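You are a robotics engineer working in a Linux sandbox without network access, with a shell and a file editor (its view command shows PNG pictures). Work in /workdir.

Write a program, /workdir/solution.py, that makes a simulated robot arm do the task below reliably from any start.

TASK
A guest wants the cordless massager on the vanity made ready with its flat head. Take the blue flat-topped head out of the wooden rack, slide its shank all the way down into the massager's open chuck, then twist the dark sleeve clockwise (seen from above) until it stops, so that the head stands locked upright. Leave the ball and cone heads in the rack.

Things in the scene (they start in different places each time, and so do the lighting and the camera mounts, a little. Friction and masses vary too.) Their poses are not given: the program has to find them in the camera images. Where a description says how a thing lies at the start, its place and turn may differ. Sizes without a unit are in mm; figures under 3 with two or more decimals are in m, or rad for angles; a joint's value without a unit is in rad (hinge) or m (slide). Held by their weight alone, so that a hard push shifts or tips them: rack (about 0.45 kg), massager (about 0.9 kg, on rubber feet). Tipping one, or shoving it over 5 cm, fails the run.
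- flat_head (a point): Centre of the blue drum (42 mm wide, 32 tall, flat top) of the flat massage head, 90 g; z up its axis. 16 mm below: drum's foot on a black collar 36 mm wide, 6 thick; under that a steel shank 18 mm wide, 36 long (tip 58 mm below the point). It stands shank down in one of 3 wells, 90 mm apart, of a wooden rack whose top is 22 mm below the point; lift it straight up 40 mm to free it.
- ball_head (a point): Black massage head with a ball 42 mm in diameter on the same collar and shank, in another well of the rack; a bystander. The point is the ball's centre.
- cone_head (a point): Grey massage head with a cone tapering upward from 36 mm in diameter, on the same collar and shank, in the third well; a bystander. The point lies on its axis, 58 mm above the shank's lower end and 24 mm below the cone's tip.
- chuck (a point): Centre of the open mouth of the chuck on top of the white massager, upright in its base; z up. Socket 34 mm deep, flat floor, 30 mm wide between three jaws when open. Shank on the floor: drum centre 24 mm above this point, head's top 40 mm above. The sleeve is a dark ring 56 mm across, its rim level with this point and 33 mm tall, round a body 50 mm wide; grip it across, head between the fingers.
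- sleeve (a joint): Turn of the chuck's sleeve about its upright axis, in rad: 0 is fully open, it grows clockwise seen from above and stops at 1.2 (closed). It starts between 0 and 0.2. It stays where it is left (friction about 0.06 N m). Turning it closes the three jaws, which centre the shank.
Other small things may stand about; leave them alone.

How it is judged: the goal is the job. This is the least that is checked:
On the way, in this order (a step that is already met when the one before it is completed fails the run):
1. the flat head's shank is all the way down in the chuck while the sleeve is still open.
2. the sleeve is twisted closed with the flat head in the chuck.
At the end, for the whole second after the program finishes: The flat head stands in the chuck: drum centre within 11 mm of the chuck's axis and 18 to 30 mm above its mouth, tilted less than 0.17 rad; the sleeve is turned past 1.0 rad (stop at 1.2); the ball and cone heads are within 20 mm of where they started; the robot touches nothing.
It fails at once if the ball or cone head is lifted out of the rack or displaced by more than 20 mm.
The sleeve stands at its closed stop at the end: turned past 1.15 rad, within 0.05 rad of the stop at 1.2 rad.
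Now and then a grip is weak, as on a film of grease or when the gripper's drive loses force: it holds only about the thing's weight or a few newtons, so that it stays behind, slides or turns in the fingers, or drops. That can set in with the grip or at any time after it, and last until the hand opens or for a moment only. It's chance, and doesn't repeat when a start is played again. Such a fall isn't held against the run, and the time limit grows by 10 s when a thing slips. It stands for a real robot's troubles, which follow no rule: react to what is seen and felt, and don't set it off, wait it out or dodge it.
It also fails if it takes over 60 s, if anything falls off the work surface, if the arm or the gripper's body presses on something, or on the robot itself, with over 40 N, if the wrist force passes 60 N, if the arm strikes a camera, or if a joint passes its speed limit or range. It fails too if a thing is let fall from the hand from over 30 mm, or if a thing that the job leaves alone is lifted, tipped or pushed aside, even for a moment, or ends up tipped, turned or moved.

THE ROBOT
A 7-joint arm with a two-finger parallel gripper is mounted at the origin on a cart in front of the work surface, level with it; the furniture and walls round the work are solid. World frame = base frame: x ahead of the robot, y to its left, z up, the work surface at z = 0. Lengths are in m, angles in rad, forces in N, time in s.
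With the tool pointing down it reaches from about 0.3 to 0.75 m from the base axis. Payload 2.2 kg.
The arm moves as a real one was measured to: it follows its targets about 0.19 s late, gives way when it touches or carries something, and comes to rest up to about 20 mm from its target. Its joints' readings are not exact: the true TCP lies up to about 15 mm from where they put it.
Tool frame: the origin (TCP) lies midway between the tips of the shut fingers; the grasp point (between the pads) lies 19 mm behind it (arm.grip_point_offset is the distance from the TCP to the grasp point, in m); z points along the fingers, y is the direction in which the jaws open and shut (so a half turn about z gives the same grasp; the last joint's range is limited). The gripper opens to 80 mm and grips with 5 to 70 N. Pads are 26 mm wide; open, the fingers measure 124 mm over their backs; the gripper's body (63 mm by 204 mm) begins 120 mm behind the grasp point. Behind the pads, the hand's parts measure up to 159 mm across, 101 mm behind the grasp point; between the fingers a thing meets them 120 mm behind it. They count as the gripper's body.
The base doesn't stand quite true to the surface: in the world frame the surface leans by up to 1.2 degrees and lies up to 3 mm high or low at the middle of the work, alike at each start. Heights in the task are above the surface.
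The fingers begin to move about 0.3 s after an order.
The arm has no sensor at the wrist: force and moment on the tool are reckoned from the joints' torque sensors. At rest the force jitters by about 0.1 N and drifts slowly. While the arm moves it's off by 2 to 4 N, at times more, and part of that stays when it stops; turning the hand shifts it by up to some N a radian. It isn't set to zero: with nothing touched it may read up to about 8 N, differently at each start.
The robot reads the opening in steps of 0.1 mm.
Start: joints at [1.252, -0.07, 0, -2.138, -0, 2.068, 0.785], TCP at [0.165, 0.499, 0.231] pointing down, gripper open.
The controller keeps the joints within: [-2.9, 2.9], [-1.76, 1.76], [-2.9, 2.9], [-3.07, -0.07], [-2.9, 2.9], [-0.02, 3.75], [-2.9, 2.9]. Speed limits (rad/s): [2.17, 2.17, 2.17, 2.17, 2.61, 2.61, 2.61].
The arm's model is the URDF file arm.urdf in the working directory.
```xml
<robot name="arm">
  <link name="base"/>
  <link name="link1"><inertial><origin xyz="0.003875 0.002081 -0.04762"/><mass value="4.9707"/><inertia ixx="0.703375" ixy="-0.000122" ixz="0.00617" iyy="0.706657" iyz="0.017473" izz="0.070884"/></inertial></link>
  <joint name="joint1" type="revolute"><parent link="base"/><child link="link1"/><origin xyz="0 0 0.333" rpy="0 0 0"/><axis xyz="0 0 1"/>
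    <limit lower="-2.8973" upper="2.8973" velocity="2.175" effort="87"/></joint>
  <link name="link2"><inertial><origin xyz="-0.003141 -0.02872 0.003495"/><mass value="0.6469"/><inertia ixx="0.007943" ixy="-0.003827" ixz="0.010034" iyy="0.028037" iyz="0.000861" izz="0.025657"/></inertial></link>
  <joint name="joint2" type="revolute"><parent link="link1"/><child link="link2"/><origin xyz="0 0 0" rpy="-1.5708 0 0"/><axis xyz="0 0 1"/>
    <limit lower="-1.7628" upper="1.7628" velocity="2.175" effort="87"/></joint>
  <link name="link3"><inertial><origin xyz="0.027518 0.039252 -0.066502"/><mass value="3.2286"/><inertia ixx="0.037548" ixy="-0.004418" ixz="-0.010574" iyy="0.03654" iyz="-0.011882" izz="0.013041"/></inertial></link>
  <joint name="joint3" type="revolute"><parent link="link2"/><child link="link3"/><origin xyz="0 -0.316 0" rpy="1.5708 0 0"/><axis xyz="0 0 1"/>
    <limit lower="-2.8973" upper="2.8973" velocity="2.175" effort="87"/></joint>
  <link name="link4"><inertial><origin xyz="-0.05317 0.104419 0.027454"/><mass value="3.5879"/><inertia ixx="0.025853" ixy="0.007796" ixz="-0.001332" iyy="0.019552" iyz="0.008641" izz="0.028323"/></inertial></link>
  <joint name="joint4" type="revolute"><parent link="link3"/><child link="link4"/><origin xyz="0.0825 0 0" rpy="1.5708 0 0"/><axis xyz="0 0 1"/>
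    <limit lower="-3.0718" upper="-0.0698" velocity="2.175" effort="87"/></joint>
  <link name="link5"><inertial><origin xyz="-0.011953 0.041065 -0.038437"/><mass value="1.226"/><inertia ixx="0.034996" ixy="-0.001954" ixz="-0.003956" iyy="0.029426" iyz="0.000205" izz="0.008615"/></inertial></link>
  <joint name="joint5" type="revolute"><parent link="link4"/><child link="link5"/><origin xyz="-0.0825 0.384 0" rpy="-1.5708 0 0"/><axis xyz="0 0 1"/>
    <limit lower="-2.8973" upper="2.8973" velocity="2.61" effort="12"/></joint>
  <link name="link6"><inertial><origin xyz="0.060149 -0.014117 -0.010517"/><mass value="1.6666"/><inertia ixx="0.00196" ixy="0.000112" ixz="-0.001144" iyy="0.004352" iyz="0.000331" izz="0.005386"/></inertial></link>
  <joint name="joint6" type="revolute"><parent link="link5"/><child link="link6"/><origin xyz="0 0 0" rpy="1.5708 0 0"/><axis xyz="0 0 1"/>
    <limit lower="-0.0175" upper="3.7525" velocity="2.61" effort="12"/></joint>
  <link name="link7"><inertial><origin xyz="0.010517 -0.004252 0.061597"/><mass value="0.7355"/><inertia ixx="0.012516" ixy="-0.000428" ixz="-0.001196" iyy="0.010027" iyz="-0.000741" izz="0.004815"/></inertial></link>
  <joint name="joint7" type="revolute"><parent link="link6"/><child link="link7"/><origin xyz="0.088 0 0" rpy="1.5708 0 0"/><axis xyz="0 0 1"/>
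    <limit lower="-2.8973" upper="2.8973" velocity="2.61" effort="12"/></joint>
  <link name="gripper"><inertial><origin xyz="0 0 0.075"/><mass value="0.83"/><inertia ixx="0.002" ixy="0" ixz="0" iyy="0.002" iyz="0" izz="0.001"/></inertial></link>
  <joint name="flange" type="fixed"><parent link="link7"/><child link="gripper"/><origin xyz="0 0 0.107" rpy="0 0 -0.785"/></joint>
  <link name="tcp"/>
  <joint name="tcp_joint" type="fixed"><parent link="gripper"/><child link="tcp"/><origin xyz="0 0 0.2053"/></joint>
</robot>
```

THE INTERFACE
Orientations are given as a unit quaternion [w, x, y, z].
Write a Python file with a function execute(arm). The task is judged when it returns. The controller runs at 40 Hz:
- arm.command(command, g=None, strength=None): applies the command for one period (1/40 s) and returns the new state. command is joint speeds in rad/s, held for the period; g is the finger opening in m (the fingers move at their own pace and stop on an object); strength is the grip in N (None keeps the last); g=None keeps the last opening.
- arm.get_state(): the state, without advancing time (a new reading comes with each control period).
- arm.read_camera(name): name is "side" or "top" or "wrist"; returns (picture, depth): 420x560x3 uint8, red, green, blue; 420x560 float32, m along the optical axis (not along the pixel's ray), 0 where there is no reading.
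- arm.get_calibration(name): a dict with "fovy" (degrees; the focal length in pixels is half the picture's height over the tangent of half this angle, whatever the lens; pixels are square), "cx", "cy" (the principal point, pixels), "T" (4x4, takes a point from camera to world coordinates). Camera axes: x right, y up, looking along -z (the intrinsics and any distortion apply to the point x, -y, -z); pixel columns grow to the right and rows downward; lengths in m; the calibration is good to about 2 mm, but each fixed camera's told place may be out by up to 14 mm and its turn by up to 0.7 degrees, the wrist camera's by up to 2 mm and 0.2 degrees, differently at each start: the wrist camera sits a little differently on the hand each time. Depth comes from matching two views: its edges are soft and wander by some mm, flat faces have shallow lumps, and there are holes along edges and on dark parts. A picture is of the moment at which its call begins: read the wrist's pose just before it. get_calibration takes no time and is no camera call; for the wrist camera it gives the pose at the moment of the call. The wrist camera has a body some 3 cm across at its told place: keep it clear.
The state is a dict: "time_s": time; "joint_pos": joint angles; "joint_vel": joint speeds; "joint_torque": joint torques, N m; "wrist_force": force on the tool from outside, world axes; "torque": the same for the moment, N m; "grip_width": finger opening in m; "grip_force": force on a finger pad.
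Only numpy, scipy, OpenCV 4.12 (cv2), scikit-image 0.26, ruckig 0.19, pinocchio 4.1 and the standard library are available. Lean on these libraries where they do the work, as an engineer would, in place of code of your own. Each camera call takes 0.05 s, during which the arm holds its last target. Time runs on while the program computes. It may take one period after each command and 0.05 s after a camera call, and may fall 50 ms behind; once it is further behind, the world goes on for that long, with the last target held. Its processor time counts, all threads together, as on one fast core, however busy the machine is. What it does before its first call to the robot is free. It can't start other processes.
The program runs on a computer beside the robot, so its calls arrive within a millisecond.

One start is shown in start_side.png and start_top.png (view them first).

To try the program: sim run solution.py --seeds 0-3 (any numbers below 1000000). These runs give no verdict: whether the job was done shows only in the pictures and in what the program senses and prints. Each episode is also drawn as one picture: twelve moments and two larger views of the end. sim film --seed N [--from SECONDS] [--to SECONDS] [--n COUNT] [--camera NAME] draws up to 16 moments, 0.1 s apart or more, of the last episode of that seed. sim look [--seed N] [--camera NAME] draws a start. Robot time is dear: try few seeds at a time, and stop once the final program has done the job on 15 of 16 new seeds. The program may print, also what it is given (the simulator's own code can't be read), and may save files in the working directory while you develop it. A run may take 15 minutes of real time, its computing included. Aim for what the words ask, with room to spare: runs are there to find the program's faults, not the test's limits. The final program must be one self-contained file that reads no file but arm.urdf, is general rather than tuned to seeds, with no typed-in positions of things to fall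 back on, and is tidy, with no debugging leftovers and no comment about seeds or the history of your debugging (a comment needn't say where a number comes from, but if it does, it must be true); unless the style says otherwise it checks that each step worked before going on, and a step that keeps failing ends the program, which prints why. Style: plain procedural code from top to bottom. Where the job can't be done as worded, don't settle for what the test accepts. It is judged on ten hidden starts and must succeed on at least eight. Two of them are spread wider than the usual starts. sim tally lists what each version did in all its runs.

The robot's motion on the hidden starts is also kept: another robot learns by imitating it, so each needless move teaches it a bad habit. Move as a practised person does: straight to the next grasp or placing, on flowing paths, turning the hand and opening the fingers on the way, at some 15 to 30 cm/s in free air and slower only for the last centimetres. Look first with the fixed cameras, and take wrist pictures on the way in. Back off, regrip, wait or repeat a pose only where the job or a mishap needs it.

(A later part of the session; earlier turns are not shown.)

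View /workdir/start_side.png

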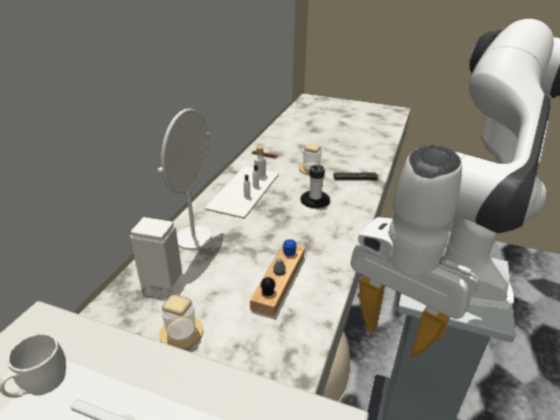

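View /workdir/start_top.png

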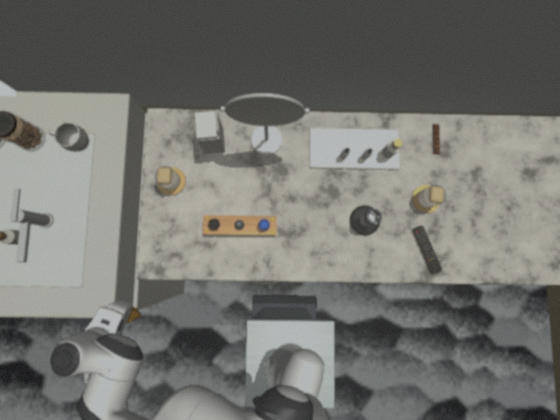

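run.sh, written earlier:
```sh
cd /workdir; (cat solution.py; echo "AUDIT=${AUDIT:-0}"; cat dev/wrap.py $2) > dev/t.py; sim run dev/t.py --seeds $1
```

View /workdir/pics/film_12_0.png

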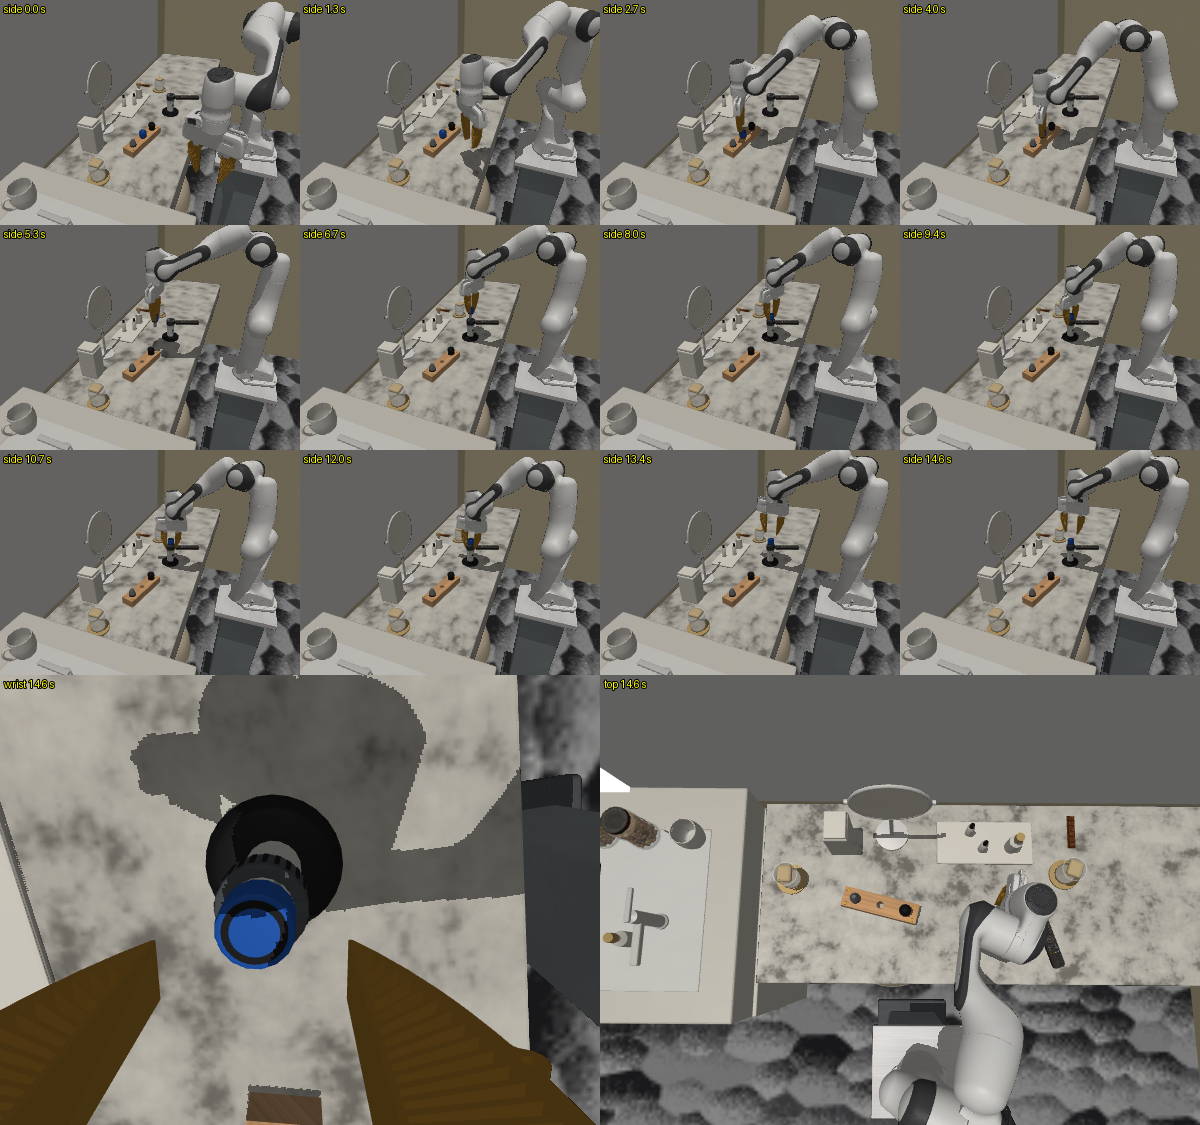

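```bash
cd /workdir; python3 dev/show.py 14192 3.7 7 4 | cut -c1-6,100-; cat > dev/id.py <<'E'
import sys; sys.path.insert(0,'/workdir')
from u import *
from solution import *
def load(f):
    log=pickle.load(open(f,'rb'))[0]
    t=np.array([l[0]['time_s'] for l in log]); n=np.round((t-t[0])*40).astype(int); N=np.arange(n[-1]+1)
    r=np.array([l[1] for l in log])
    if 'log_' in f: r=log[0][0]['joint_pos']+np.cumsum(r,0)/40
    r=r[np.searchsorted(n,N,'right')-1]
    g=lambda k:np.array([np.interp(N,n,[l[0][k][j] for l in log]) for j in range(7)]).T
    return r,g('joint_pos'),g('joint_vel'),g('joint_torque')
S=[load(f) for f in ['dev/ex_138.pkl','dev/ex_169.pkl','dev/log_00679.pkl','dev/log_14192.pkl']]
pickle.dump(S,open('dev/S.pkl','wb'))
for d in (1,2,2.5,3,3.5,4):
    A=[];b=[]
    for r,q,v,tau in S:
        N=np.arange(len(q)); e=np.array([np.interp(N-d,N,r[:,j]) for j in range(7)]).T-q
        a=[];y=[]
        for i in N:
            J=pin.computeFrameJacobian(MODEL,DATA,q[i],MODEL.getFrameId('gripper'),pin.LOCAL_WORLD_ALIGNED); Jt=pin.computeFrameJacobian(MODEL,DATA,q[i],TCP,pin.LOCAL_WORLD_ALIGNED)
            Ms=[J[:3].T@J[:3],Jt[:3].T@Jt[:3],J[3:].T@J[3:]]
            a.append(np.c_[np.diag(e[i]),-np.diag(v[i]),np.array([M@e[i] for M in Ms]+[-M@v[i] for M in Ms]).T]); y.append(tau[i]-pin.computeGeneralizedGravity(MODEL,DATA,q[i]))
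        a=np.array(a);y=np.array(y);A.append((a[6:]-a[:-6]).reshape(-1,20));b.append((y[6:]-y[:-6]).ravel())
    A=np.vstack(A);b=np.hstack(b);w=np.linalg.lstsq(A,b,rcond=None)[0];print(d,w.round(1),(A@w-b).std(),b.std())
E
python3 dev/id.py
```

```text
 3.70 10 0.27 v7 -0.00 w 59.9 F 0.0
 3.80 07 0.24 v7 0.00 w 50.3 F 0.0
 3.90 13 0.23 v7 -0.01 w 40.4 F 9.3
 4.00 08 0.22 v7 0.00 w 39.3 F 40.0
 4.10 08 0.24 v7 -0.00 w 39.0 F 26.4
 4.20 10 0.11 v7 -0.00 w 39.1 F 24.3
 4.30 11 0.08 v7 -0.00 w 39.1 F 24.3
 4.40 15 -0.06 v7 0.00 w 39.1 F 24.3
 4.50 33 -0.20 v7 0.00 w 39.1 F 24.3
 4.60 26 -0.26 v7 -0.00 w 39.1 F 24.3
 4.70 22 -0.12 v7 -0.00 w 39.1 F 24.3
 4.80 14 0.12 v7 -0.00 w 39.1 F 24.3
 4.90 18 0.20 v7 -0.00 w 39.1 F 24.3
 5.00 25 -0.01 v7 -0.00 w 39.1 F 24.3
 5.10 12 0.00 v7 -0.01 w 39.1 F 24.3
 5.20 11 -0.03 v7 -0.00 w 39.1 F 24.3
 5.30 16 -0.14 v7 -0.00 w 39.1 F 24.3
 5.40 22 -0.16 v7 -0.00 w 39.1 F 24.3
 5.50 26 -0.27 v7 -0.00 w 39.1 F 24.3
 5.60 23 -0.41 v7 -0.00 w 39.1 F 24.3
 5.70 27 -0.57 v7 -0.00 w 39.1 F 24.3
 5.80 32 -0.86 v7 -0.00 w 39.1 F 24.3
 5.90 26 -0.83 v7 -0.05 w 39.1 F 24.3
 6.00 36 -0.89 v7 -0.08 w 39.1 F 24.3
 6.15 30 -0.84 v7 -0.11 w 39.1 F 24.3
 6.25 31 -0.84 v7 -0.02 w 39.1 F 24.3
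 6.35 38 -0.92 v7 0.00 w 39.1 F 24.3
 6.45 31 -0.84 v7 -0.00 w 39.1 F 24.3
 6.55 25 -0.72 v7 0.00 w 39.1 F 24.3
 6.70 32 -0.70 v7 -0.00 w 39.1 F 24.3
 6.80 30 -0.61 v7 -0.00 w 39.1 F 24.3
 6.90 27 -0.52 v7 0.00 w 39.1 F 24.3
 7.00 20 -0.34 v7 0.00 w 39.1 F 24.3
1 [ 25.2  30.8  78.9  14.9  36.1  17.5   5.5   5.    5.2   5.8   3.9   2.4   1.7   0.8 198.2  40.4   8.8  21.9   2.6   1.5] 0.31618021587597783 0.5898395331197401
2 [ 34.4  30.8  63.3  20.8  37.4  21.4   8.8   5.5   5.7   4.4   5.2   2.3   2.    1.1 288.9  17.2  10.9  30.4  -1.    1.7] 0.2895882488815625 0.5898395331197401
2.5 [ 41.   30.3  53.7  24.1  37.9  23.6  10.4   5.8   5.9   3.7   5.7   2.2   2.1   1.3 349.    0.6  12.1  34.9  -2.9   1.7] 0.2777184599355733 0.5898395331197401
3 [ 47.9  29.8  44.6  27.   38.5  25.9  12.1   6.    6.3   2.7   6.2   2.1   2.2   1.3 416.7 -17.7  12.6  39.3  -4.7   1.7] 0.270681097643974 0.5898395331197401
3.5 [ 55.1  29.9  36.6  28.8  39.1  28.5  13.1   6.    6.8   2.    6.4   2.    2.3   1.3 487.  -33.8  12.4  42.1  -5.6   1.6] 0.27329637169334814 0.5898395331197401
4 [ 59.1  31.9  32.9  28.3  40.   31.4  14.1   5.6   7.5   1.    6.2   1.9   2.3   1.2 549.2 -41.7  10.2  42.9  -5.5   1.2] 0.28941168290192876 0.5898395331197401
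```

```bash
cd /workdir; cat > dev/id2.py <<'E'
import sys; sys.path.insert(0,'/workdir')
from u import *
from solution import *
S=pickle.load(open('dev/S.pkl','rb'))
for kx in (400,750):
 for d in (2,2.5,3,3.5):
  U=[];V=[];AA=[];G=[];MA=[];TR=[]
  for r,q,v,tau in S:
    N=np.arange(len(q)); e=np.array([np.interp(N-d,N,r[:,j]) for j in range(7)]).T-q; a=np.gradient(v,axis=0)*40
    tr=np.zeros(7)
    for i in N:
        J=pin.computeFrameJacobian(MODEL,DATA,q[i],MODEL.getFrameId('gripper'),pin.LOCAL_WORLD_ALIGNED)
        K=np.diag([40,30,50,25,35,25,10])+J.T@np.diag([kx]*3+[15]*3)@J; D=np.diag([4,6,5,5,3,2,1])+J.T@np.diag([37]*3+[2]*3)@J
        g=pin.computeGeneralizedGravity(MODEL,DATA,q[i]).copy()
        ma=pin.rnea(MODEL,DATA,q[i],v[i],a[i])-g
        dq=q[i]-q[max(i-1,0)]; tr=np.where((dq*tr<0)&(abs(dq)>1e-4),dq,tr+dq)
        U.append(K@e[i]-D@v[i]-ma);G.append(g);TR.append(tr)
    V.append(v);AA.append(a)
  U,V,AA,G,TR=map(np.vstack,(U,V,AA,G,TR)); sd=[]
  for j in range(7):
    k=abs(V[:,j])>.01; A=np.c_[np.sign(V[:,j]),V[:,j],AA[:,j],np.ones(len(V)),G[:,j]-G[:,j].mean()][k]; w=np.linalg.lstsq(A,U[k,j],rcond=1e-4)[0]; sd.append((A@w-U[k,j]).std())
    if d==3 and kx==400:
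        print(j,k.sum(),w); ed=[-9,-.2,-.05,-.02,-.01,-.004,0,.004,.01,.02,.05,.2,9]
        print('     ',np.array([np.mean(U[k&(TR[:,j]>a)&(TR[:,j]<b),j]) for a,b in zip(ed,ed[1:])]).round(2))
  print(kx,d,np.array(sd))
E
python3 -W ignore dev/id2.py
```

```text
400 2 [0.2479 0.4704 0.3527 0.411  0.1759 0.0844 0.0612]
400 2.5 [0.1312 0.3486 0.2058 0.3022 0.1758 0.0807 0.0393]
0 778 [ 0.9233  0.5357  0.0145 -0.4956 -0.    ]
      [-1.6  -1.73 -1.64 -1.55 -1.52 -1.44  0.46  0.41   nan   nan   nan   nan]
1 1132 [ 1.1997  0.5197  0.033  -1.1556  0.0123]
      [-2.58 -2.35 -2.36 -2.42 -2.47 -2.42  0.09  0.11  0.16  0.17  0.04  0.22]
2 233 [ 0.568  -3.7988 -0.4054  0.4504  0.8457]
      [  nan   nan  0.2  -0.02 -0.16 -0.24  0.88  1.04  1.01   nan   nan   nan]
3 1051 [0.865  0.4876 0.0691 0.3029 0.0817]
      [-0.67 -0.58 -0.68 -0.68 -0.66 -0.61  1.27  1.41  1.38  1.35  1.26  1.12]
4 191 [ 0.547   4.1073  0.1106 -0.1051  4.2298]
      [  nan   nan -0.82 -0.83 -0.83 -0.84  0.82  0.82  0.81  0.82   nan   nan]
5 939 [ 0.7029  0.267   0.0265 -0.2198  0.519 ]
      [-0.95 -1.08 -1.08 -1.   -1.03 -0.98  0.54  0.52  0.53  0.51  0.52  0.5 ]
6 912 [  0.5556   0.0136   0.028   -0.0217 -22.6337]
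      [-0.55 -0.61 -0.6  -0.57 -0.62 -0.62  0.54  0.53  0.54  0.54  0.56  0.56]
400 3 [0.0991 0.2902 0.2418 0.2535 0.176  0.0812 0.0388]
400 3.5 [0.159  0.3306 0.4305 0.2978 0.1763 0.086  0.0595]
750 2 [0.8799 2.2908 2.4388 2.1438 0.2245 0.3658 0.0612]
750 2.5 [0.7039 1.9874 2.045  1.8587 0.2176 0.3374 0.0393]
750 3 [0.569  1.6949 1.6552 1.5783 0.2118 0.3104 0.0388]
750 3.5 [0.468  1.4071 1.2422 1.2936 0.2061 0.2839 0.0595]
```

```bash
cd /workdir; python3 - <<'E'
s=open('solution.py').read()
a=s.index("# The arm's response"); b=s.index("MODEL = ")
s=s[:a]+'''# The arm's servo, fitted to its recorded motion: springs and dampers at the joints and
# at the flange, dry friction that differs with direction, and a dead time.
JOINT_SPRING, JOINT_DAMPER = np.diag([40, 30, 50, 25, 35, 25, 10]), np.diag([4.5, 6.5, 5.5, 5.5, 3, 2.3, 1])
FLANGE_SPRING, FLANGE_DAMPER = np.diag([400] * 3 + [15] * 3), np.diag([37] * 3 + [2] * 3)
FRICTION = np.array([0.92, 1.2, 0.6, 0.9, 0.8, 0.72, 0.55])
FRICTION_BIAS = np.array([-0.5, -1.15, 0.45, 0.3, 0.0, -0.22, 0.0])
DEAD_PERIODS = 3
TRIM_RATE, TRIM_GAIN, V0, SMOOTH = 3.0, 0.5, 0.02, 0.5

'''+s[b:]
s=s.replace('''TCP = MODEL.getFrameId("tcp")''','''TCP, FLANGE = MODEL.getFrameId("tcp"), MODEL.getFrameId("gripper")''')
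s=s.replace('''"q": q, "target": q, "expected": q,
            "sent": [q] * DEAD_PERIODS, "trim": np.zeros(6), "free": True,''','''"path": [q] * (DEAD_PERIODS + 1), "target": q,
            "drag": np.zeros(7), "trim": np.zeros(6), "error": np.zeros(6), "press": np.zeros(3), "free": True,''')
a=s.index("def path_pose"); b=s.index("def time_left")
s=s[:a]+'''def path_pose(motion, ahead):
    return motion["goal"] - sum(profile.at_time(max(t + ahead, 0.0))[0][0] * change
                                for profile, change, t in motion["strokes"])


'''+s[b:]
a=s.index("def halt"); b=s.index("def follow")
s=s[:a]+'''def halt(arm, motion):
    """After a touch, drop the rest of the path and stay where the hand is."""
    motion["goal"] = pack(*hand(arm))
    motion["strokes"] = []


def step(arm, motion):
    """Follow the path for one period, leading the servo by what its lag and friction call for."""
    elapsed = np.clip(arm.get_state()["time_s"] - motion["time"], 0.0, 3 * DT) + DT
    motion["strokes"] = [(profile, change, t + elapsed) for profile, change, t in motion["strokes"]
                         if t < profile.duration]
    before, q, after = [inverse(motion["path"][-1], *unpack(path_pose(motion, t))) for t in (-DT, 0.0, DT)]
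    speed, acceleration = (after - before) / (2 * DT), (after - 2 * q + before) / DT ** 2

    motion["drag"] += SMOOTH * (FRICTION * np.tanh((speed + DT * acceleration) / V0) + FRICTION_BIAS
                                + jacobian(q, TCP)[:3].T @ motion["press"] - motion["drag"])
    jac = jacobian(q, FLANGE)
    torque = (pin.crba(MODEL, DATA, q) @ acceleration + motion["drag"]
              + (JOINT_DAMPER + jac.T @ FLANGE_DAMPER @ jac) @ speed)
    target = (q + np.linalg.solve(JOINT_SPRING + jac.T @ FLANGE_SPRING @ jac, torque)
              + joint_step(q, motion["trim"] + TRIM_GAIN * motion["error"]))
    command = (target - motion["target"]) / DT
    command /= max(1.0, np.max(np.abs(command) / (0.7 * MODEL.velocityLimit)))
    state = arm.command(command, g=motion["opening"], strength=GRIP)

    motion.update(path=motion["path"][1:] + [q], target=motion["target"] + command * DT, time=state["time_s"])
    motion["expected"] = inverse(q, *unpack(path_pose(motion, -DEAD_PERIODS * DT)))
    if motion["free"]:
        most = np.repeat([0.02, 0.06], 3)
        error = pose_error(state["joint_pos"], *unpack(path_pose(motion, -DEAD_PERIODS * DT)))
        motion["error"] = np.clip(error, -most / 5, most / 5)
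        motion["trim"] = np.clip(motion["trim"] + TRIM_RATE * DT * motion["error"], -most, most)
    return state


'''.replace("if t < profile.duration]","if t < profile.duration + DEAD_PERIODS * DT]")+s[b:]
s=s.replace('''def joint_step(''','''def jacobian(q, frame):
    return pin.computeFrameJacobian(MODEL, DATA, q, frame, pin.LOCAL_WORLD_ALIGNED)


def joint_step(''').replace('''    jac = pin.computeFrameJacobian(MODEL, DATA, q, TCP, pin.LOCAL_WORLD_ALIGNED)
    jac = np.vstack([jac,''','''    jac = np.vstack([jacobian(q, TCP),''').replace("[q] * (DEAD_PERIODS + 1)","[q]")
open('solution.py','w').write(s)
E
cat > dev/fake.py <<'E'
import sys; sys.path.insert(0,'/workdir')
from u import *
import solution as S
from solution import *
class Fake:
    def __init__(s,q=None,fs=1,d=30):
        s.q=np.array([1.252,-.0646,0,-2.1375,0,2.068,.785]); s.v=np.zeros(7); s.t=0; s.r=s.q.copy(); s.buf=[s.r]*d; s.fs=fs; s.data=MODEL.createData(); s.load=0; s.log=[]
    def get_state(s): return dict(joint_pos=s.q.copy(),time_s=s.t)
    def command(s,c,**k):
        J=jacobian(s.q,FLANGE); K=JOINT_SPRING+J.T@FLANGE_SPRING@J; D=JOINT_DAMPER+J.T@FLANGE_DAMPER@J; M=pin.crba(MODEL,s.data,s.q)+.03*np.eye(7); h=DT/10
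        for i in range(10):
            s.r=s.r+c*h; s.buf.append(s.r); u=K@(s.buf.pop(0)-s.q)-FRICTION_BIAS-J[2]*s.load; v=s.v+h*np.linalg.solve(M,u-D@s.v)
            for _ in range(4): v=np.linalg.solve(M+h*D+h*np.diag(s.fs*FRICTION/np.maximum(abs(v),1e-3)),M@s.v+h*u)
            s.v=v; s.q=s.q+h*v
        s.t+=DT; s.log.append((s.q,c)); return s.get_state()
def trial(fs):
    A=Fake(fs=fs,d=28); m=start_motion(A); out=[]
    cam=lambda:[A.command(np.zeros(7)) for _ in range(2)]
    err=lambda:(hand(A)[0]-m['goal'][:3])*1e3
    wait=lambda n:[step(A,m) for _ in range(n)]
    d=np.array([.56,.2,.07]); n=unit(np.array([-.03,.02,1]))
    aim(m,d+.085*UP,facing_out(d,UP)); close_in(A,m,.09); cam(); d+=[.012,-.015,0]; aim(m,d+.085*n,facing_out(d,n)); shift(m,-.055*n,.15); close_in(A,m,.025); cam()
    shift(m,-.043*n+[.001,.001,0],.08); follow(A,m); wait(14); out+=list(err()); A.load=.9
    shift(m,.19*n); close_in(A,m,.16); out+=list((err()+160*n)[:2]); c=np.array([.52,-.22,.25]); aim(m,c,facing_out(c,n)); close_in(A,m,.09); cam(); aim(m,c+[.01,-.015,-.025],facing_out(c,n),.1); close_in(A,m,.015); cam()
    shift(m,-.013*n,.1); shift(m,-.048*n,.05); close_in(A,m,.036); out+=list(across(err(),n)[:2]); follow(A,m); wait(25); out+=list(err()); A.load=0
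    shift(m,-.037*n+[.002,0,0],.1); follow(A,m); wait(14); out+=list(err())
    return np.array(out), np.abs(np.diff([l[1] for l in A.log],axis=0)).mean()
if __name__=='__main__':
    r,q,v,_=pickle.load(open('dev/S.pkl','rb'))[0]
    for d in (24,28,32):
        A=Fake(d=d); E=[]
        for i in range(len(r)): A.command((r[i]-A.r)*40); E.append(forward(A.q)[0]-forward(q[i])[0])
        print(d,np.std(E,0),np.abs(E).max(0))
    S.DEAD_PERIODS=2.8
    for ki,kp,v0 in [(0,0,.02),(2,0,.02),(2,.5,.02),(3,1,.02),(4,1.5,.02),(2,.5,.008),(3,1,.008),(3,1,.04),(1.5,1,.02)]:
        S.TRIM_RATE,S.TRIM_GAIN,S.V0=ki,kp,v0
        R=[trial(fs) for fs in (.75,1,1.25)]; print(ki,kp,v0,[round(float(np.sqrt((r[0]**2).mean())),2) for r in R],R[1][0].round(1),round(R[1][1],3))
E
OMP_NUM_THREADS=1 python3 dev/fake.py
```

```text
24 [0.0013 0.0014 0.0007] [0.004  0.0066 0.0035]
28 [0.001  0.0007 0.0004] [0.0025 0.0036 0.0014]
32 [0.0011 0.0007 0.0004] [0.0024 0.0025 0.0016]
0 0 0.02 [1.13, 0.76, 1.07] [ 0.4  1.5  0.2 -0.3 -0.2 -0.6 -0.9 -0.8 -0.2 -1.5 -0.2 -0.7  0.1] 0.027
2 0 0.02 [0.72, 0.62, 0.85] [ 0.6  0.8  0.2 -0.8 -1.5  0.5 -0.5 -0.1  0.3  0.4  0.6 -0.3  0.3] 0.026
2 0.5 0.02 [0.64, 0.56, 0.65] [ 0.5  0.6  0.  -0.9 -1.2 -0.2 -1.  -0.   0.3  0.1  0.3  0.2  0.1] 0.026
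3 1 0.02 [0.61, 0.6, 0.5] [ 0.3  0.8 -0.4 -1.1 -1.3 -0.5 -0.6  0.   0.4  0.   0.2  0.1 -0.3] 0.026
4 1.5 0.02 [1.21, 0.78, 0.93] [ 0.6  0.7  0.2 -1.  -1.7  0.7  1.5 -0.1  0.1  0.   0.   0.3 -0.4] 0.029
2 0.5 0.008 [0.56, 0.36, 0.51] [ 0.2  0.2 -0.  -0.7 -0.1 -0.2 -0.9  0.   0.2  0.   0.3  0.1  0.1] 0.031
3 1 0.008 [0.3, 0.38, 0.45] [ 0.1  0.5 -0.5 -0.5 -0.4 -0.4 -0.7  0.1  0.3  0.   0.2  0.2 -0.4] 0.031
3 1 0.04 [0.79, 0.66, 0.54] [ 0.4  0.8 -0.1 -1.4 -1.5 -0.1 -0.3 -0.   0.6  0.1  0.3  0.1 -0.3] 0.024
1.5 1 0.02 [0.57, 0.52, 0.5] [ 0.4  0.8 -0.1 -0.8 -1.1 -0.6 -0.7 -0.   0.1  0.   0.2 -0.1  0.1] 0.026
```

```bash
cd /workdir; python3 - <<'E'
s=open('solution.py').read()
def rep(a,b):
    global s
    assert a in s,a
    s=s.replace(a,b)
def between(a,b,new):
    global s
    i=s.index(a); j=s.index(b) if b else len(s); s=s[:i]+new+s[j:]
rep("from scipy import ndimage","from scipy import ndimage, optimize")
rep("SHANK_TIP =","SHANK_RADIUS = 0.009\nSHANK_TIP =")
rep("HEAD_BITE = 0.013","HEAD_BITE = 0.014")
rep('''GRIP = 40.0
TRIES = 4
''','''GRIP = 40.0
HOLD_DOWN = 15.0           # N on the massager while twisting, so that it can't spin on its feet
STOP_TORQUE = 0.3
TRIES = 4
# Boxes round the hand's parts, in the tool frame: (centre, half sizes).
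BODY = np.array([[(0, 0, -0.165), (0.032, 0.102, 0.045)],
                 [(0.065, 0.02, -0.19), (0.035, 0.025, 0.025)],
                 [(0, 0, -0.3), (0.055, 0.055, 0.09)]])
FINGERS = np.array([[(0, side * 0.043, -0.06), (0.013, 0.01, 0.06)] for side in (-1, 1)])
''')
rep('''DEAD_PERIODS = 3
TRIM_RATE, TRIM_GAIN, V0, SMOOTH = 3.0, 0.5, 0.02, 0.5''','''DEAD_TIME = 0.07
TRIM_RATE, TRIM_GAIN = 2.5, 0.6''')
rep('''    motion["expected"] = inverse(q, *unpack(path_pose(motion, -DEAD_PERIODS * DT)))\n''','')
rep("DEAD_PERIODS * DT","DEAD_TIME")
rep('''    motion["drag"] += SMOOTH * (FRICTION * np.tanh((speed + DT * acceleration) / V0) + FRICTION_BIAS
                                + jacobian(q, TCP)[:3].T @ motion["press"] - motion["drag"])''','''    load = (FRICTION * np.tanh((speed + DT * acceleration) / 0.012) + FRICTION_BIAS
            + jacobian(q, TCP)[:3].T @ motion["press"])
    motion["load"] = (motion["load"] + load) / 2''')
rep('motion["drag"]','motion["load"]')
rep('motion["path"][-1]','motion["q"]'); rep('path=motion["path"][1:] + [q]','q=q')
rep('''    return np.r_[position, pin.log3(lean)[:2], np.arctan2(level[1, 0], level[0, 0])]''','''    middle = np.arctan2(position[1], position[0]) + np.pi / 4
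    yaw = middle + np.angle(complex(level[0, 0], level[1, 0]) * np.exp(-1j * middle))
    return np.r_[position, pin.log3(lean)[:2], yaw]''')
rep("and the yaw.","and the yaw within the last joint's range.")
between("def start_motion","def add_stroke",'''def start_motion(arm):
    state = arm.get_state()
    q = state["joint_pos"].copy()
    return {"goal": pack(*forward(q)), "strokes": [], "q": q, "target": q, "time": state["time_s"],
            "load": np.zeros(7), "press": np.zeros(3), "opening": HEAD_OPENING,
            "trim": np.zeros(6), "error": np.zeros(6), "free": True}


''')
rep("def step(arm",'''def brake(motion):
    """Bring every stroke smoothly to rest, short of its end."""
    strokes = []
    for profile, change, t in motion["strokes"]:
        request = ruckig.InputParameter(1)
        request.control_interface = ruckig.ControlInterface.Velocity
        left, request.current_velocity, request.current_acceleration = profile.at_time(t)
        size = max(np.linalg.norm(change[:3]), 0.25 * np.linalg.norm(change[3:]), 1e-4)
        request.max_acceleration, request.max_jerk = [1.2 / size], [10.0 / size]
        stop = ruckig.Trajectory(1)
        ruckig.Ruckig(1).calculate(request, stop)
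        request.current_position = [-stop.at_time(stop.duration)[0][0]]
        ruckig.Ruckig(1).calculate(request, stop)
        motion["goal"] = motion["goal"] - (left[0] - request.current_position[0]) * change
        strokes.append((stop, change, 0.0))
    motion["strokes"] = strokes


def step(arm''')
between("def follow","def release",'''def follow(arm, motion, until=-DEAD_TIME):
    """Follow the path until only so many seconds of it are left."""
    while motion["strokes"] and time_left(motion) > until:
        step(arm, motion)


def close_in(arm, motion, distance, carrying=False):
    """Follow the path until the hand is within distance of the goal; False if the load is lost."""
    while motion["strokes"] and np.linalg.norm(hand(arm)[0] - motion["goal"][:3]) > distance:
        if step(arm, motion)["grip_width"] < 1.5 * DRUM_RADIUS and carrying:
            brake(motion)
            return False
    return True


def grip(arm, motion, width):
    """Shut the fingers; True if they hold something of about that width firmly."""
    widths = [arm.get_state()["grip_width"]] * 6
    motion["opening"] = 0.0
    for _ in range(60):
        state = step(arm, motion)
        widths.append(state["grip_width"])
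        motion["free"] = state["grip_width"] > width + 0.003
        if state["grip_force"] > GRIP / 2 and np.ptp(widths[-3:]) < 0.0005:
            return abs(widths[-1] - width) < 0.007
        if widths[-1] < widths[0] - 0.005 and np.ptp(widths[-6:]) < 0.0005:
            break
    return False


''')
rep('''    motion["opening"] = opening
    for _ in range(60):
        if step''','''    motion["opening"] = opening
    for _ in range(80):
        motion["press"] = 0.7 * motion["press"]
        if step''')
rep('''            motion["free"] = True
            return
''','''            motion.update(free=True, press=np.zeros(3))
            return
''')
rep("def measure_chuck",'''def rod_distance(points, centre, axis, radius, half_length):
    """The signed distance of points from a cylinder."""
    out = np.linalg.norm(across(points - centre, axis), axis=-1) - radius
    along = np.abs((points - centre) @ axis) - half_length
    return np.hypot(np.maximum(out, 0), np.maximum(along, 0)) + np.minimum(np.maximum(out, along), 0)


def measure_fallen(view, guess):
    """The drum's centre and axis when the head lies on its side, from the shape of drum and shank."""
    height = fit_surface(view)[1]
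    near = (np.linalg.norm(view["points"] - guess, axis=-1) < 0.07) & (height > 0.005)
    blue = view["points"][near & ndimage.binary_erosion(view["blue"], iterations=2)][::7]
    rest = view["points"][near & ~view["blue"]][::5]
    if len(blue) < 30:
        return None

    def off_shank(points, centre, axis):
        return rod_distance(points, centre - (SHANK_TIP - 0.016) * axis, axis, SHANK_RADIUS, 0.016)

    def support(axis):
        gaps = off_shank(rest[(rest - guess) @ axis < -0.028], guess, axis)
        return np.sum(gaps < 0.004) - np.sum((gaps > 0.007) & (gaps < 0.014))

    axis = max((np.array([np.cos(a) * np.cos(b), np.sin(a) * np.cos(b), np.sin(b)])
                for a in np.radians(range(0, 360, 10)) for b in np.radians(range(-45, 46, 15))), key=support)
    if support(axis) < 15:
        return None
    shank = rest[off_shank(rest, guess, axis) < 0.005]
    fit = optimize.least_squares(
        lambda x: np.r_[rod_distance(blue, x[:3], unit(x[3:]), DRUM_RADIUS, DRUM_HALF),
                        off_shank(shank, x[:3], unit(x[3:])), x[3:] @ x[3:] - 1],
        np.r_[guess, axis], loss="soft_l1", f_scale=0.002, max_nfev=40)
    return fit.x[:3], unit(fit.x[3:])


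def measure_chuck''')
between("# ------------------------------------------------------------------- the job",None,'''def survey(arm):
    """Where the head, the chuck and the tall things round them are, from the fixed cameras."""
    scene = {}
    for name in ("top", "side"):
        view = look(arm, name)
        normal, height = fit_surface(view)
        tall = (height > 0.06) & (view["points"][..., 0] > 0.33) & (view["points"][..., 2] < 0.6)
        seen = {"drum": spot_head(view), "chuck": spot_chuck(view), "normal": normal, "axis": normal,
                "obstacles": view["points"][tall][::3]}
        scene = {key: value for key, value in seen.items() if value is not None} | scene
        if "drum" in scene and "chuck" in scene:
            return scene
    raise RuntimeError("the fixed cameras don't show both the blue head and the massager")


def look_at_chuck(arm, scene):
    """Update head and chuck from a wrist picture; False unless the head is seen at the hand."""
    view = look(arm, "wrist")
    head = measure_head(view, view["position"], 0.12)
    if head is None:
        return False
    scene["normal"] = fit_surface(view)[0]
    scene["drum"], scene["axis"] = head
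    scene["in_hand"] = (head[0] - view["position"]) @ view["rotation"], head[1] @ view["rotation"]
    chuck = measure_chuck(view, scene["chuck"], scene["normal"], head[0])
    if chuck is not None:
        scene.update(chuck=chuck, chuck_measured=True)
    return True


def is_seated(scene):
    offset = scene["drum"] - scene["chuck"]
    return (abs(offset @ scene["normal"] - SEATED) < 0.004
            and np.linalg.norm(across(offset, scene["normal"])) < 0.011
            and scene["axis"] @ scene["normal"] > np.cos(0.17))


# ------------------------------------------------------------ choosing poses

def hand_poses(drum, axis, in_hand):
    """Hand poses round the head's axis that hold it as in_hand, the least twisted wrist first."""
    neutral = hand_down(np.arctan2(drum[1], drum[0]))
    rotation = swing(neutral @ in_hand[1], axis) @ neutral
    turns = sorted(np.radians(range(-180, 180, 15)), key=abs)
    return [(drum - r @ in_hand[0], r) for r in (pin.exp3(turn * axis) @ rotation for turn in turns)]


def grasp_poses(drum, axis):
    """Grasps of the drum: along its axis if it stands, else aslant with its top towards the camera."""
    if axis[2] > 0.8:
        return hand_poses(drum, axis, (-HEAD_BITE * UP, -UP))
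    poses = []
    for skew in (0.0, 0.25, -0.25, 0.45, -0.45):
        top = pin.exp3(skew * UP) @ axis
        jaws = unit(np.cross(top, UP))
        for roll in (0.0, 0.25, -0.25):
            for slant in np.radians([45, 60, 72]):
                along = -np.cos(slant) * top - np.sin(slant) * unit(across(UP, top))
                rotation = pin.exp3(roll * top) @ np.c_[np.cross(jaws, along), jaws, along]
                if rotation[2, 2] < -0.6:
                    poses.append((drum + (0.006 - 0.02 * abs(roll)) * rotation[:, 2], rotation))
    return poses


def clearance(points, position, rotation, boxes):
    local = (points - position) @ rotation
    return min(np.linalg.norm(np.maximum(np.abs(local - centre) - half, 0), axis=1).min(initial=1.0)
               for centre, half in boxes)


def can_reach(motion, position, rotation):
    q = motion["q"]
    for pose in np.linspace(motion["goal"], pack(position, rotation), 9)[1:]:
        q = inverse(q, *unpack(pose), rounds=5)
        if np.abs(pose_error(q, *unpack(pose))).max() > 0.003:
            return False
    return np.hypot(*(position - 0.3 * rotation[:, 2])[:2]) > 0.28


def choose_pose(motion, scene, poses, nearby=np.zeros((0, 3))):
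    """The first pose that can be reached with ample room for the hand, or else the roomiest."""
    obstacles = scene["obstacles"][np.linalg.norm(scene["obstacles"] - poses[0][0], axis=1) < 0.45]
    best, most = None, 0.1
    for pose in poses:
        room = min(clearance(obstacles, *pose, BODY) / 0.04, clearance(nearby, *pose, FINGERS) / 0.005, 1.0)
        if room > most and can_reach(motion, *pose):
            best, most = pose, room
        if most == 1.0:
            break
    if best is None:
        raise RuntimeError("there is no pose within reach that leaves room for the hand")
    return best


# ------------------------------------------------------------------- the job

def reach_standing(arm, motion, scene):
    """Come down round the standing head, correcting the aim from wrist pictures on the way."""
    rotation = choose_pose(motion, scene, grasp_poses(scene["drum"], scene["normal"]))[1]
    aim(motion, scene["drum"] + 0.085 * scene["normal"], rotation)
    seen = False
    for distance, above, down, speed in ((0.08, 0.085, 0.055, 0.15), (0.025, 0.03, 0.03 + HEAD_BITE, 0.09)):
        close_in(arm, motion, distance)
        view = look(arm, "wrist")
        normal = scene["normal"] = fit_surface(view)[0]
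        head = measure_head(view, scene["drum"], 0.06)
        if head is not None:
            scene["drum"], scene["axis"], seen = head[0], normal, True
        elif not seen:
            return False
        aim(motion, scene["drum"] + above * normal, swing(rotation[:, 2], -normal) @ rotation)
        shift(motion, -down * normal, speed)
    return True


def travel(arm, motion, scene, position, rotation):
    """Go to a pose, over the top of the massager if the way there passes it."""
    start = motion["goal"][:3]
    way = np.linspace(start, position, 20)
    passes = np.hypot(*(way - scene["chuck"])[:, :2].T).min() < 0.17
    level = scene["chuck"][2] + 0.07
    if passes and np.hypot(*(position - start)[:2]) > 0.03:
        shift(motion, max(level - start[2], 0.0) * UP)
        follow(arm, motion, 0.25)
        aim(motion, np.r_[position[:2], max(level, position[2])], rotation)
        follow(arm, motion, 0.3)
    aim(motion, position, rotation)


def find_again(arm, motion, scene):
    """After a mishap, find where the head has come to rest."""
    last = None
    for _ in range(12):
        follow(arm, motion)
        view = look(arm, "wrist")
        guess = spot_head(view)
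        head = None
        if guess is not None:
            head = measure_head(view, guess, 0.03)
            if head is None or head[1][2] < 0.8:
                head = measure_fallen(view, guess) or head
        if head is not None:
            if last is not None and np.linalg.norm(head[0] - last) < 0.002:
                scene["drum"], scene["axis"] = head
                return view
            last = head[0]
            for _ in range(6):
                step(arm, motion)
            continue
        for name in ("side", "top"):
            if guess is None:
                guess = spot_head(look(arm, name))
        # Bring the wrist camera over it; if no camera sees it, draw the arm back out of their way.
        spot = motion["goal"][:3] if guess is None else guess
        over = unit(spot[:2]) * np.clip(np.hypot(*spot[:2]) - 0.07, 0.33, 0.72)
        travel(arm, motion, scene, np.r_[over, scene["chuck"][2] + 0.07], hand_down(np.arctan2(over[1], over[0])))
    raise RuntimeError("the blue head can't be found lying still in a way that it can be picked up")


def reach_again(arm, motion, scene, view):
    """Come down round the head as it now lies, keeping the fingers clear of what is next to it."""
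    drum, axis = scene["drum"], scene["axis"]
    nearby = view["points"][fit_surface(view)[1] > 0.006][::5]
    nearby = nearby[(np.linalg.norm(nearby - drum, axis=1) < 0.15)
                    & ((nearby - view["position"]) @ view["rotation"][:, 2] > 0.03)
                    & (rod_distance(nearby, drum - 0.021 * axis, axis, DRUM_RADIUS, 0.037) > 0.008)]
    position, rotation = choose_pose(motion, scene, grasp_poses(drum, axis), nearby)
    change = pack(position, rotation) - motion["goal"]
    if np.hypot(*change[:2]) > 0.01 or np.linalg.norm(change[3:]) > 0.3:
        travel(arm, motion, scene, position + 0.07 * scene["normal"], rotation)
        follow(arm, motion, 0.2)
    aim(motion, position, rotation, 0.1)


def lift_head(arm, motion, scene):
    """Grip the drum and draw it straight up, setting off for the chuck once the shank is free."""
    follow(arm, motion, 0.25)
    if not grip(arm, motion, 2 * DRUM_RADIUS):
        return False
    normal = scene["normal"]
    start, rotation = hand(arm)
    in_hand = ((scene["drum"] - start) @ rotation * [1, 0, 1], unit(scene["axis"] @ rotation * [1, 0, 1]))
    shift(motion, 0.11 * normal, 0.22)
    hover = choose_pose(motion, scene, hand_poses(scene["chuck"] + (SHANK_TIP + 0.06) * normal, normal, in_hand))
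    motion["free"] = True
    while motion["strokes"] and (hand(arm)[0] - start) @ normal < 0.025:
        if step(arm, motion)["grip_force"] < GRIP / 5:
            brake(motion)
            aim(motion, start, rotation, 0.08)
            follow(arm, motion)
            return False
    if scene["axis"][2] < 0.8:
        shift(motion, (hover[0] - motion["goal"][:3]) @ normal * normal, 0.15)
        follow(arm, motion, 0.4)
    aim(motion, *hover)
    return True


def line_up(motion, scene, gap):
    """Aim the shank, upright, at a gap above the chuck's mouth."""
    held, axis = scene["in_hand"]
    rotation = unpack(motion["goal"])[1]
    rotation = swing(rotation @ (-UP if axis[2] < -np.cos(0.03) else axis), scene["normal"]) @ rotation
    aim(motion, scene["chuck"] + (SHANK_TIP + gap) * scene["normal"] - rotation @ held, rotation, 0.1)


def lower_head(arm, motion, normal, depth):
    """Go down by depth, or until the shank meets something."""
    shift(motion, -depth * normal, 0.055)
    pushes = []
    while motion["strokes"]:
        state = step(arm, motion)
        pushes.append(state["wrist_force"] @ normal)
        if len(pushes) > 8 and pushes[-1] - np.median(pushes[-20:]) > 5.0:
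            halt(arm, motion)
    motion["free"] = False


def insert_head(arm, motion, scene):
    """Carry the head over the chuck and slide it down to the socket's floor."""
    if not close_in(arm, motion, 0.08, carrying=True):
        return False
    follow(arm, motion, 0.6)
    if not look_at_chuck(arm, scene):
        return False
    for _ in range(TRIES):
        line_up(motion, scene, 0.025)
        if not (close_in(arm, motion, 0.015, carrying=True) and look_at_chuck(arm, scene)):
            return False
        if not scene.get("chuck_measured"):
            continue
        line_up(motion, scene, 0.012)
        follow(arm, motion, 0.45)
        lower_head(arm, motion, scene["normal"], 0.012 + SHANK_TIP - SEATED + 0.002)
        if not look_at_chuck(arm, scene):
            return False
        if is_seated(scene):
            scene["jaw_centre"] = np.clip(scene["in_hand"][0][1], -0.003, 0.003)
            return True
        motion["free"] = True
    raise RuntimeError("the shank doesn't go down into the chuck")


def seat_head(arm, motion, scene):
    """Get the head standing in the chuck, with the fingers open again."""
    reached = reach_standing(arm, motion, scene)
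    for tries_left in reversed(range(TRIES)):
        inserted = reached and lift_head(arm, motion, scene) and insert_head(arm, motion, scene)
        release(arm, motion, SLEEVE_OPENING if inserted else HEAD_OPENING)
        if inserted and look_at_chuck(arm, scene) and is_seated(scene):
            return
        print("The head is not in the chuck; looking for it.")
        view = find_again(arm, motion, scene)
        if scene.get("chuck_measured") and is_seated(scene):
            return
        if tries_left:
            reach_again(arm, motion, scene, view)
            reached = True
    raise RuntimeError("the head keeps slipping from the fingers")


def reach_sleeve(arm, motion, scene):
    """Lower the open fingers past the head, first standing the hand upright if it leans."""
    normal = scene["normal"]
    position = scene["chuck"] - SLEEVE_BITE * normal
    rotation = unpack(motion["goal"])[1]
    motion["opening"] = SLEEVE_OPENING
    leaning = rotation[:, 2] @ normal > -np.cos(0.2)
    if leaning or motion["q"][6] + MOST_TWIST + 0.3 > MODEL.upperPositionLimit[6]:
        rotation = choose_pose(motion, scene, hand_poses(position, normal, (np.zeros(3), -UP)))[1]
    if leaning:
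        shift(motion, 0.055 * normal)
        follow(arm, motion, 0.2)
        aim(motion, scene["chuck"] + 0.07 * normal, rotation)
        follow(arm, motion, 0.2)
    rotation = swing(rotation[:, 2], -normal) @ rotation
    aim(motion, position - scene.get("jaw_centre", 0.0) * rotation[:, 1], rotation, 0.1)
    follow(arm, motion, 0.25)


def twist_sleeve(arm, motion, normal, turned):
    """Twist clockwise, slowly where the stop may come; returns the hand's turn and whether it met the stop."""
    start = pack(*hand(arm))
    quick = 0.66 * max(LEAST_TWIST - 1.3 * turned, 0.0)
    add_stroke(motion, np.r_[np.zeros(5), -quick], turn_speed=0.9)
    add_stroke(motion, np.r_[np.zeros(5), quick - MOST_TWIST - 0.18], turn_speed=0.3)
    torques, stopped = [], False
    while motion["strokes"]:
        motion["press"] = -min(len(torques) / 20, 1.0) * HOLD_DOWN * normal
        torques.append(step(arm, motion)["torque"] @ normal)
        moved = start - pack(*hand(arm))
        stopped = min(torques[-2:]) - np.median(torques[-30:]) > STOP_TORQUE
        if stopped or moved[2] > 0.006:
            halt(arm, motion)
    return moved[5], stopped


def lock_sleeve(arm, motion, scene):
    """Turn the sleeve to its stop, taking a new grip if the fingers slip on it."""
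    turned = 0.0
    for _ in range(TRIES):
        reach_sleeve(arm, motion, scene)
        stopped = False
        if grip(arm, motion, 2 * SLEEVE_RADIUS):
            turn, stopped = twist_sleeve(arm, motion, scene["normal"], turned)
            turned += turn
        release(arm, motion, SLEEVE_OPENING)
        if stopped and turned > LEAST_TWIST - 0.04:
            return
        print("The sleeve is not at its stop; gripping it again.")
    raise RuntimeError("the sleeve doesn't turn to its stop")


def execute(arm):
    try:
        scene = survey(arm)
        motion = start_motion(arm)
        seat_head(arm, motion, scene)
        lock_sleeve(arm, motion, scene)
        shift(motion, 0.1 * scene["normal"], 0.22)
        follow(arm, motion)
        if not (look_at_chuck(arm, scene) and is_seated(scene)):
            raise RuntimeError("the head doesn't stand upright in the chuck after the twist")
        print("The flat head is locked in the chuck.")
    except RuntimeError as reason:
        print("Stopped:", reason)
''')
open('solution.py','w').write(s)
E
sed -i "s/M\[0\]\['expected'\].copy()/path_pose(M[0],-DEAD_TIME)/; s/take_head take_standing take_fallen carry_head/lift_head choose_pose/" dev/wrap.py; sed -i 's/\*forward(ex)/*unpack(ex)/' dev/show.py
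AUDIT=1 bash dev/run.sh 2-5
```

```text
seed 2: ran (13.0 s)
  peaks (forces smoothed over 0.04 s; joint_speed as a share of its limit): {'wrist_N': 14.87, 'joint_speed': 0.47}
  printed:
    0.05 spot_head [0.6157 0.2149 0.0622]
    0.05 spot_chuck [ 0.5626 -0.1399  0.1278]
    0.05 choose_pose (([0.616 , 0.2148, 0.0482]), ([[ 0.944 ,  0.3294,  0.0196],       [ 0.3296, -0.9441, -0.0075],       [ 0.016 ,  0.0135, -0.9998]]))
    2.05 measure_head (([0.6149, 0.2066, 0.0701]), ([-0.0368,  0.0161,  0.9992]))
    2.50 measure_head (([0.6135, 0.2071, 0.0689]), ([-0.0249,  0.0269,  0.9993]))
    3.62 grip True
    3.62 choose_pose (([ 0.5593, -0.1381,  0.2314]), ([[ 0.9701, -0.2396,  0.0376],       [-0.239 , -0.9708, -0.0188],       [ 0.041 ,  0.0093, -0.9991]]))
    4.03 lift_head True
    5.38 measure_head (([ 0.5681, -0.0625,  0.231 ]), ([-0.0409,  0.0175,  0.999 ]))
    5.38 measure_chuck [ 0.5624 -0.1463  0.1503]
    5.67 measure_head (([ 0.5596, -0.1309,  0.2377]), ([-0.0366,  0.0238,  0.999 ]))
    5.67 measure_chuck [ 0.5615 -0.1483  0.1497]
    6.80 lower_head None
    6.85 measure_head (([ 0.562 , -0.1472,  0.1745]), ([-0.0357,  0.0295,  0.9989]))
    6.85 measure_chuck [ 0.5615 -0.1473  0.1497]
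    6.85 is_seated True
    6.85 insert_head True
    7.53 measure_head (([ 0.5624, -0.147 ,  0.1745]), ([-0.0298,  0.0254,  0.9992]))
    7.53 measure_chuck [ 0.561  -0.1473  0.1496]
    7.53 is_seated True
    8.50 grip True
    10.20 twist_sleeve (np.float64(1.1096641067553814), np.True_)
    11.65 measure_head (([ 0.5609, -0.1478,  0.1745]), ([-0.0236,  0.0363,  0.9991]))
    11.65 measure_chuck [ 0.5604 -0.1483  0.1498]
    11.65 is_seated True
    The flat head is locked in the chuck.
    END 11.65
    LOG 10547
seed 3: ran (12.67 s)
  peaks (forces smoothed over 0.04 s; joint_speed as a share of its limit): {'wrist_N': 17.25, 'joint_speed': 0.47}
  printed:
    0.05 spot_head [0.5568 0.2945 0.0604]
    0.05 spot_chuck [ 0.5253 -0.1659  0.1373]
    0.05 choose_pose (([0.557 , 0.2942, 0.0464]), ([[ 0.8839,  0.4674,  0.0145],       [ 0.4676, -0.8837, -0.0201],       [ 0.0034,  0.0246, -0.9997]]))
    1.73 measure_head (([0.5687, 0.305 , 0.071 ]), ([-0.0385, -0.0043,  0.9993]))
    2.17 measure_head (([0.5687, 0.3037, 0.0698]), ([-0.0424,  0.0216,  0.9989]))
    3.30 grip True
    3.30 choose_pose (([ 0.522 , -0.1647,  0.2411]), ([[ 0.953 , -0.301 ,  0.0356],       [-0.3007, -0.9536, -0.0127],       [ 0.0378,  0.0014, -0.9993]]))
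    3.70 lift_head True
    5.47 measure_head (([ 0.5274, -0.086 ,  0.2421]), ([-0.0404,  0.0143,  0.9991]))
    5.47 measure_chuck [ 0.5338 -0.1636  0.1527]
    5.78 measure_head (([ 0.5255, -0.1529,  0.2459]), ([-0.0384,  0.0218,  0.999 ]))
    5.78 measure_chuck [ 0.5334 -0.1656  0.1522]
    6.75 lower_head None
    6.80 measure_head (([ 0.5333, -0.1646,  0.1762]), ([-0.0245,  0.0264,  0.9994]))
    6.80 measure_chuck [ 0.5329 -0.1661  0.1517]
    6.80 is_seated True
    6.80 insert_head True
    7.47 measure_head (([ 0.5342, -0.1649,  0.1763]), ([-0.0391,  0.0226,  0.999 ]))
    7.47 measure_chuck [ 0.5334 -0.1646  0.1518]
    7.47 is_seated True
    8.47 grip True
    9.85 twist_sleeve (np.float64(1.0217152569201147), np.True_)
    11.32 measure_head (([ 0.5322, -0.1661,  0.1768]), ([-0.0198,  0.016 ,  0.9997]))
    11.32 measure_chuck [ 0.5314 -0.1676  0.1521]
    11.32 is_seated True
    The flat head is locked in the chuck.
    END 11.32
    LOG 89172
seed 4: ran (12.17 s)
  peaks (forces smoothed over 0.04 s; joint_speed as a share of its limit): {'wrist_N': 17.18, 'joint_speed': 0.47}
  printed:
    0.05 spot_head [0.4993 0.0938 0.0537]
    0.05 spot_chuck [ 0.5102 -0.094   0.1221]
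    0.05 choose_pose (([0.4994, 0.0937, 0.0397]), ([[ 0.9828,  0.1846,  0.01  ],       [ 0.1847, -0.9827, -0.0094],       [ 0.0081,  0.0111, -0.9999]]))
    2.02 measure_head (([0.5209, 0.0886, 0.0706]), ([-0.0523,  0.0159,  0.9985]))
    2.45 measure_head (([0.5207, 0.0866, 0.0694]), ([-0.0301,  0.0193,  0.9994]))
    3.58 grip True
    3.58 choose_pose (([ 0.5075, -0.0923,  0.2263]), ([[ 0.9833, -0.1789,  0.0338],       [-0.1784, -0.9838, -0.0172],       [ 0.0363,  0.0109, -0.9993]]))
    3.98 lift_head True
    4.72 measure_head (([ 0.5096, -0.0182,  0.213 ]), ([-0.0453,  0.0303,  0.9985]))
    4.72 measure_chuck [ 0.5298 -0.1029  0.1505]
    5.08 measure_head (([ 0.5182, -0.0929,  0.2349]), ([-0.0386,  0.025 ,  0.9989]))
    5.08 measure_chuck [ 0.5294 -0.1054  0.1502]
    6.20 lower_head None
    6.25 measure_head (([ 0.5289, -0.1045,  0.1738]), ([-0.0344,  0.019 ,  0.9992]))
    6.25 measure_chuck [ 0.5299 -0.1054  0.1493]
    6.25 is_seated True
    6.25 insert_head True
    6.92 measure_head (([ 0.5287, -0.1044,  0.1737]), ([-0.0334,  0.0323,  0.9989]))
    6.92 measure_chuck [ 0.5299 -0.1049  0.1493]
    6.92 is_seated True
    7.95 grip True
    9.35 twist_sleeve (np.float64(1.0325628953287362), np.True_)
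    10.82 measure_head (([ 0.5279, -0.1068,  0.1746]), ([-0.0197,  0.0199,  0.9996]))
    10.82 measure_chuck [ 0.5283 -0.1079  0.1502]
    10.82 is_seated True
    The flat head is locked in the chuck.
    END 10.82
    LOG 55146
seed 5: ran (13.32 s)
  peaks (forces smoothed over 0.04 s; joint_speed as a share of its limit): {'wrist_N': 17.67, 'joint_speed': 0.47}
  printed:
    0.05 spot_head [0.5105 0.2944 0.0598]
    0.05 spot_chuck [ 0.532  -0.2147  0.1332]
    0.05 choose_pose (([0.5108, 0.2942, 0.0458]), ([[ 0.8663,  0.4993,  0.0163],       [ 0.4995, -0.8662, -0.0117],       [ 0.0083,  0.0183, -0.9998]]))
    1.60 measure_head (([0.523 , 0.2975, 0.0672]), ([-0.0338, -0.0078,  0.9994]))
    2.05 measure_head (([0.5229, 0.2967, 0.0661]), ([-0.0485, -0.0015,  0.9988]))
    3.17 grip True
    3.17 choose_pose (([ 0.5288, -0.2136,  0.237 ]), ([[ 0.9265, -0.3745,  0.0368],       [-0.3743, -0.9272, -0.0124],       [ 0.0388, -0.0023, -0.9992]]))
    3.58 lift_head True
    5.50 measure_head (([ 0.5258, -0.1375,  0.2396]), ([-0.0337,  0.0108,  0.9994]))
    5.50 measure_chuck [ 0.5405 -0.2267  0.1513]
    5.85 measure_head (([ 0.5334, -0.2162,  0.2411]), ([-0.0267,  0.0157,  0.9995]))
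    5.85 measure_chuck [ 0.5405 -0.2282  0.1504]
    6.80 lower_head None
    6.85 measure_head (([ 0.54  , -0.2275,  0.1749]), ([-0.0347,  0.0216,  0.9992]))
    6.85 measure_chuck [ 0.54   -0.2272  0.1503]
    6.85 is_seated True
    6.85 insert_head True
    7.53 measure_head (([ 0.5414, -0.228 ,  0.175 ]), ([-0.0246,  0.0227,  0.9994]))
    7.53 measure_chuck [ 0.54   -0.2272  0.1503]
    7.53 is_seated True
    8.53 grip True
    10.53 twist_sleeve (np.float64(1.1970885913681029), np.True_)
    11.97 measure_head (([ 0.5376, -0.2298,  0.1751]), ([-0.0298,  0.0519,  0.9982]))
    11.97 measure_chuck [ 0.537  -0.2292  0.1504]
    11.97 is_seated True
    The flat head is locked in the chuck.
    END 11.97
    LOG 30865
seed 2 drawn, picture: /workdir/pics/film_16_2.png
seed 3 drawn, picture: /workdir/pics/film_16_3.png
seed 4 drawn, picture: /workdir/pics/film_16_4.png
seed 5 drawn, picture: /workdir/pics/film_16_5.png
4 run
```

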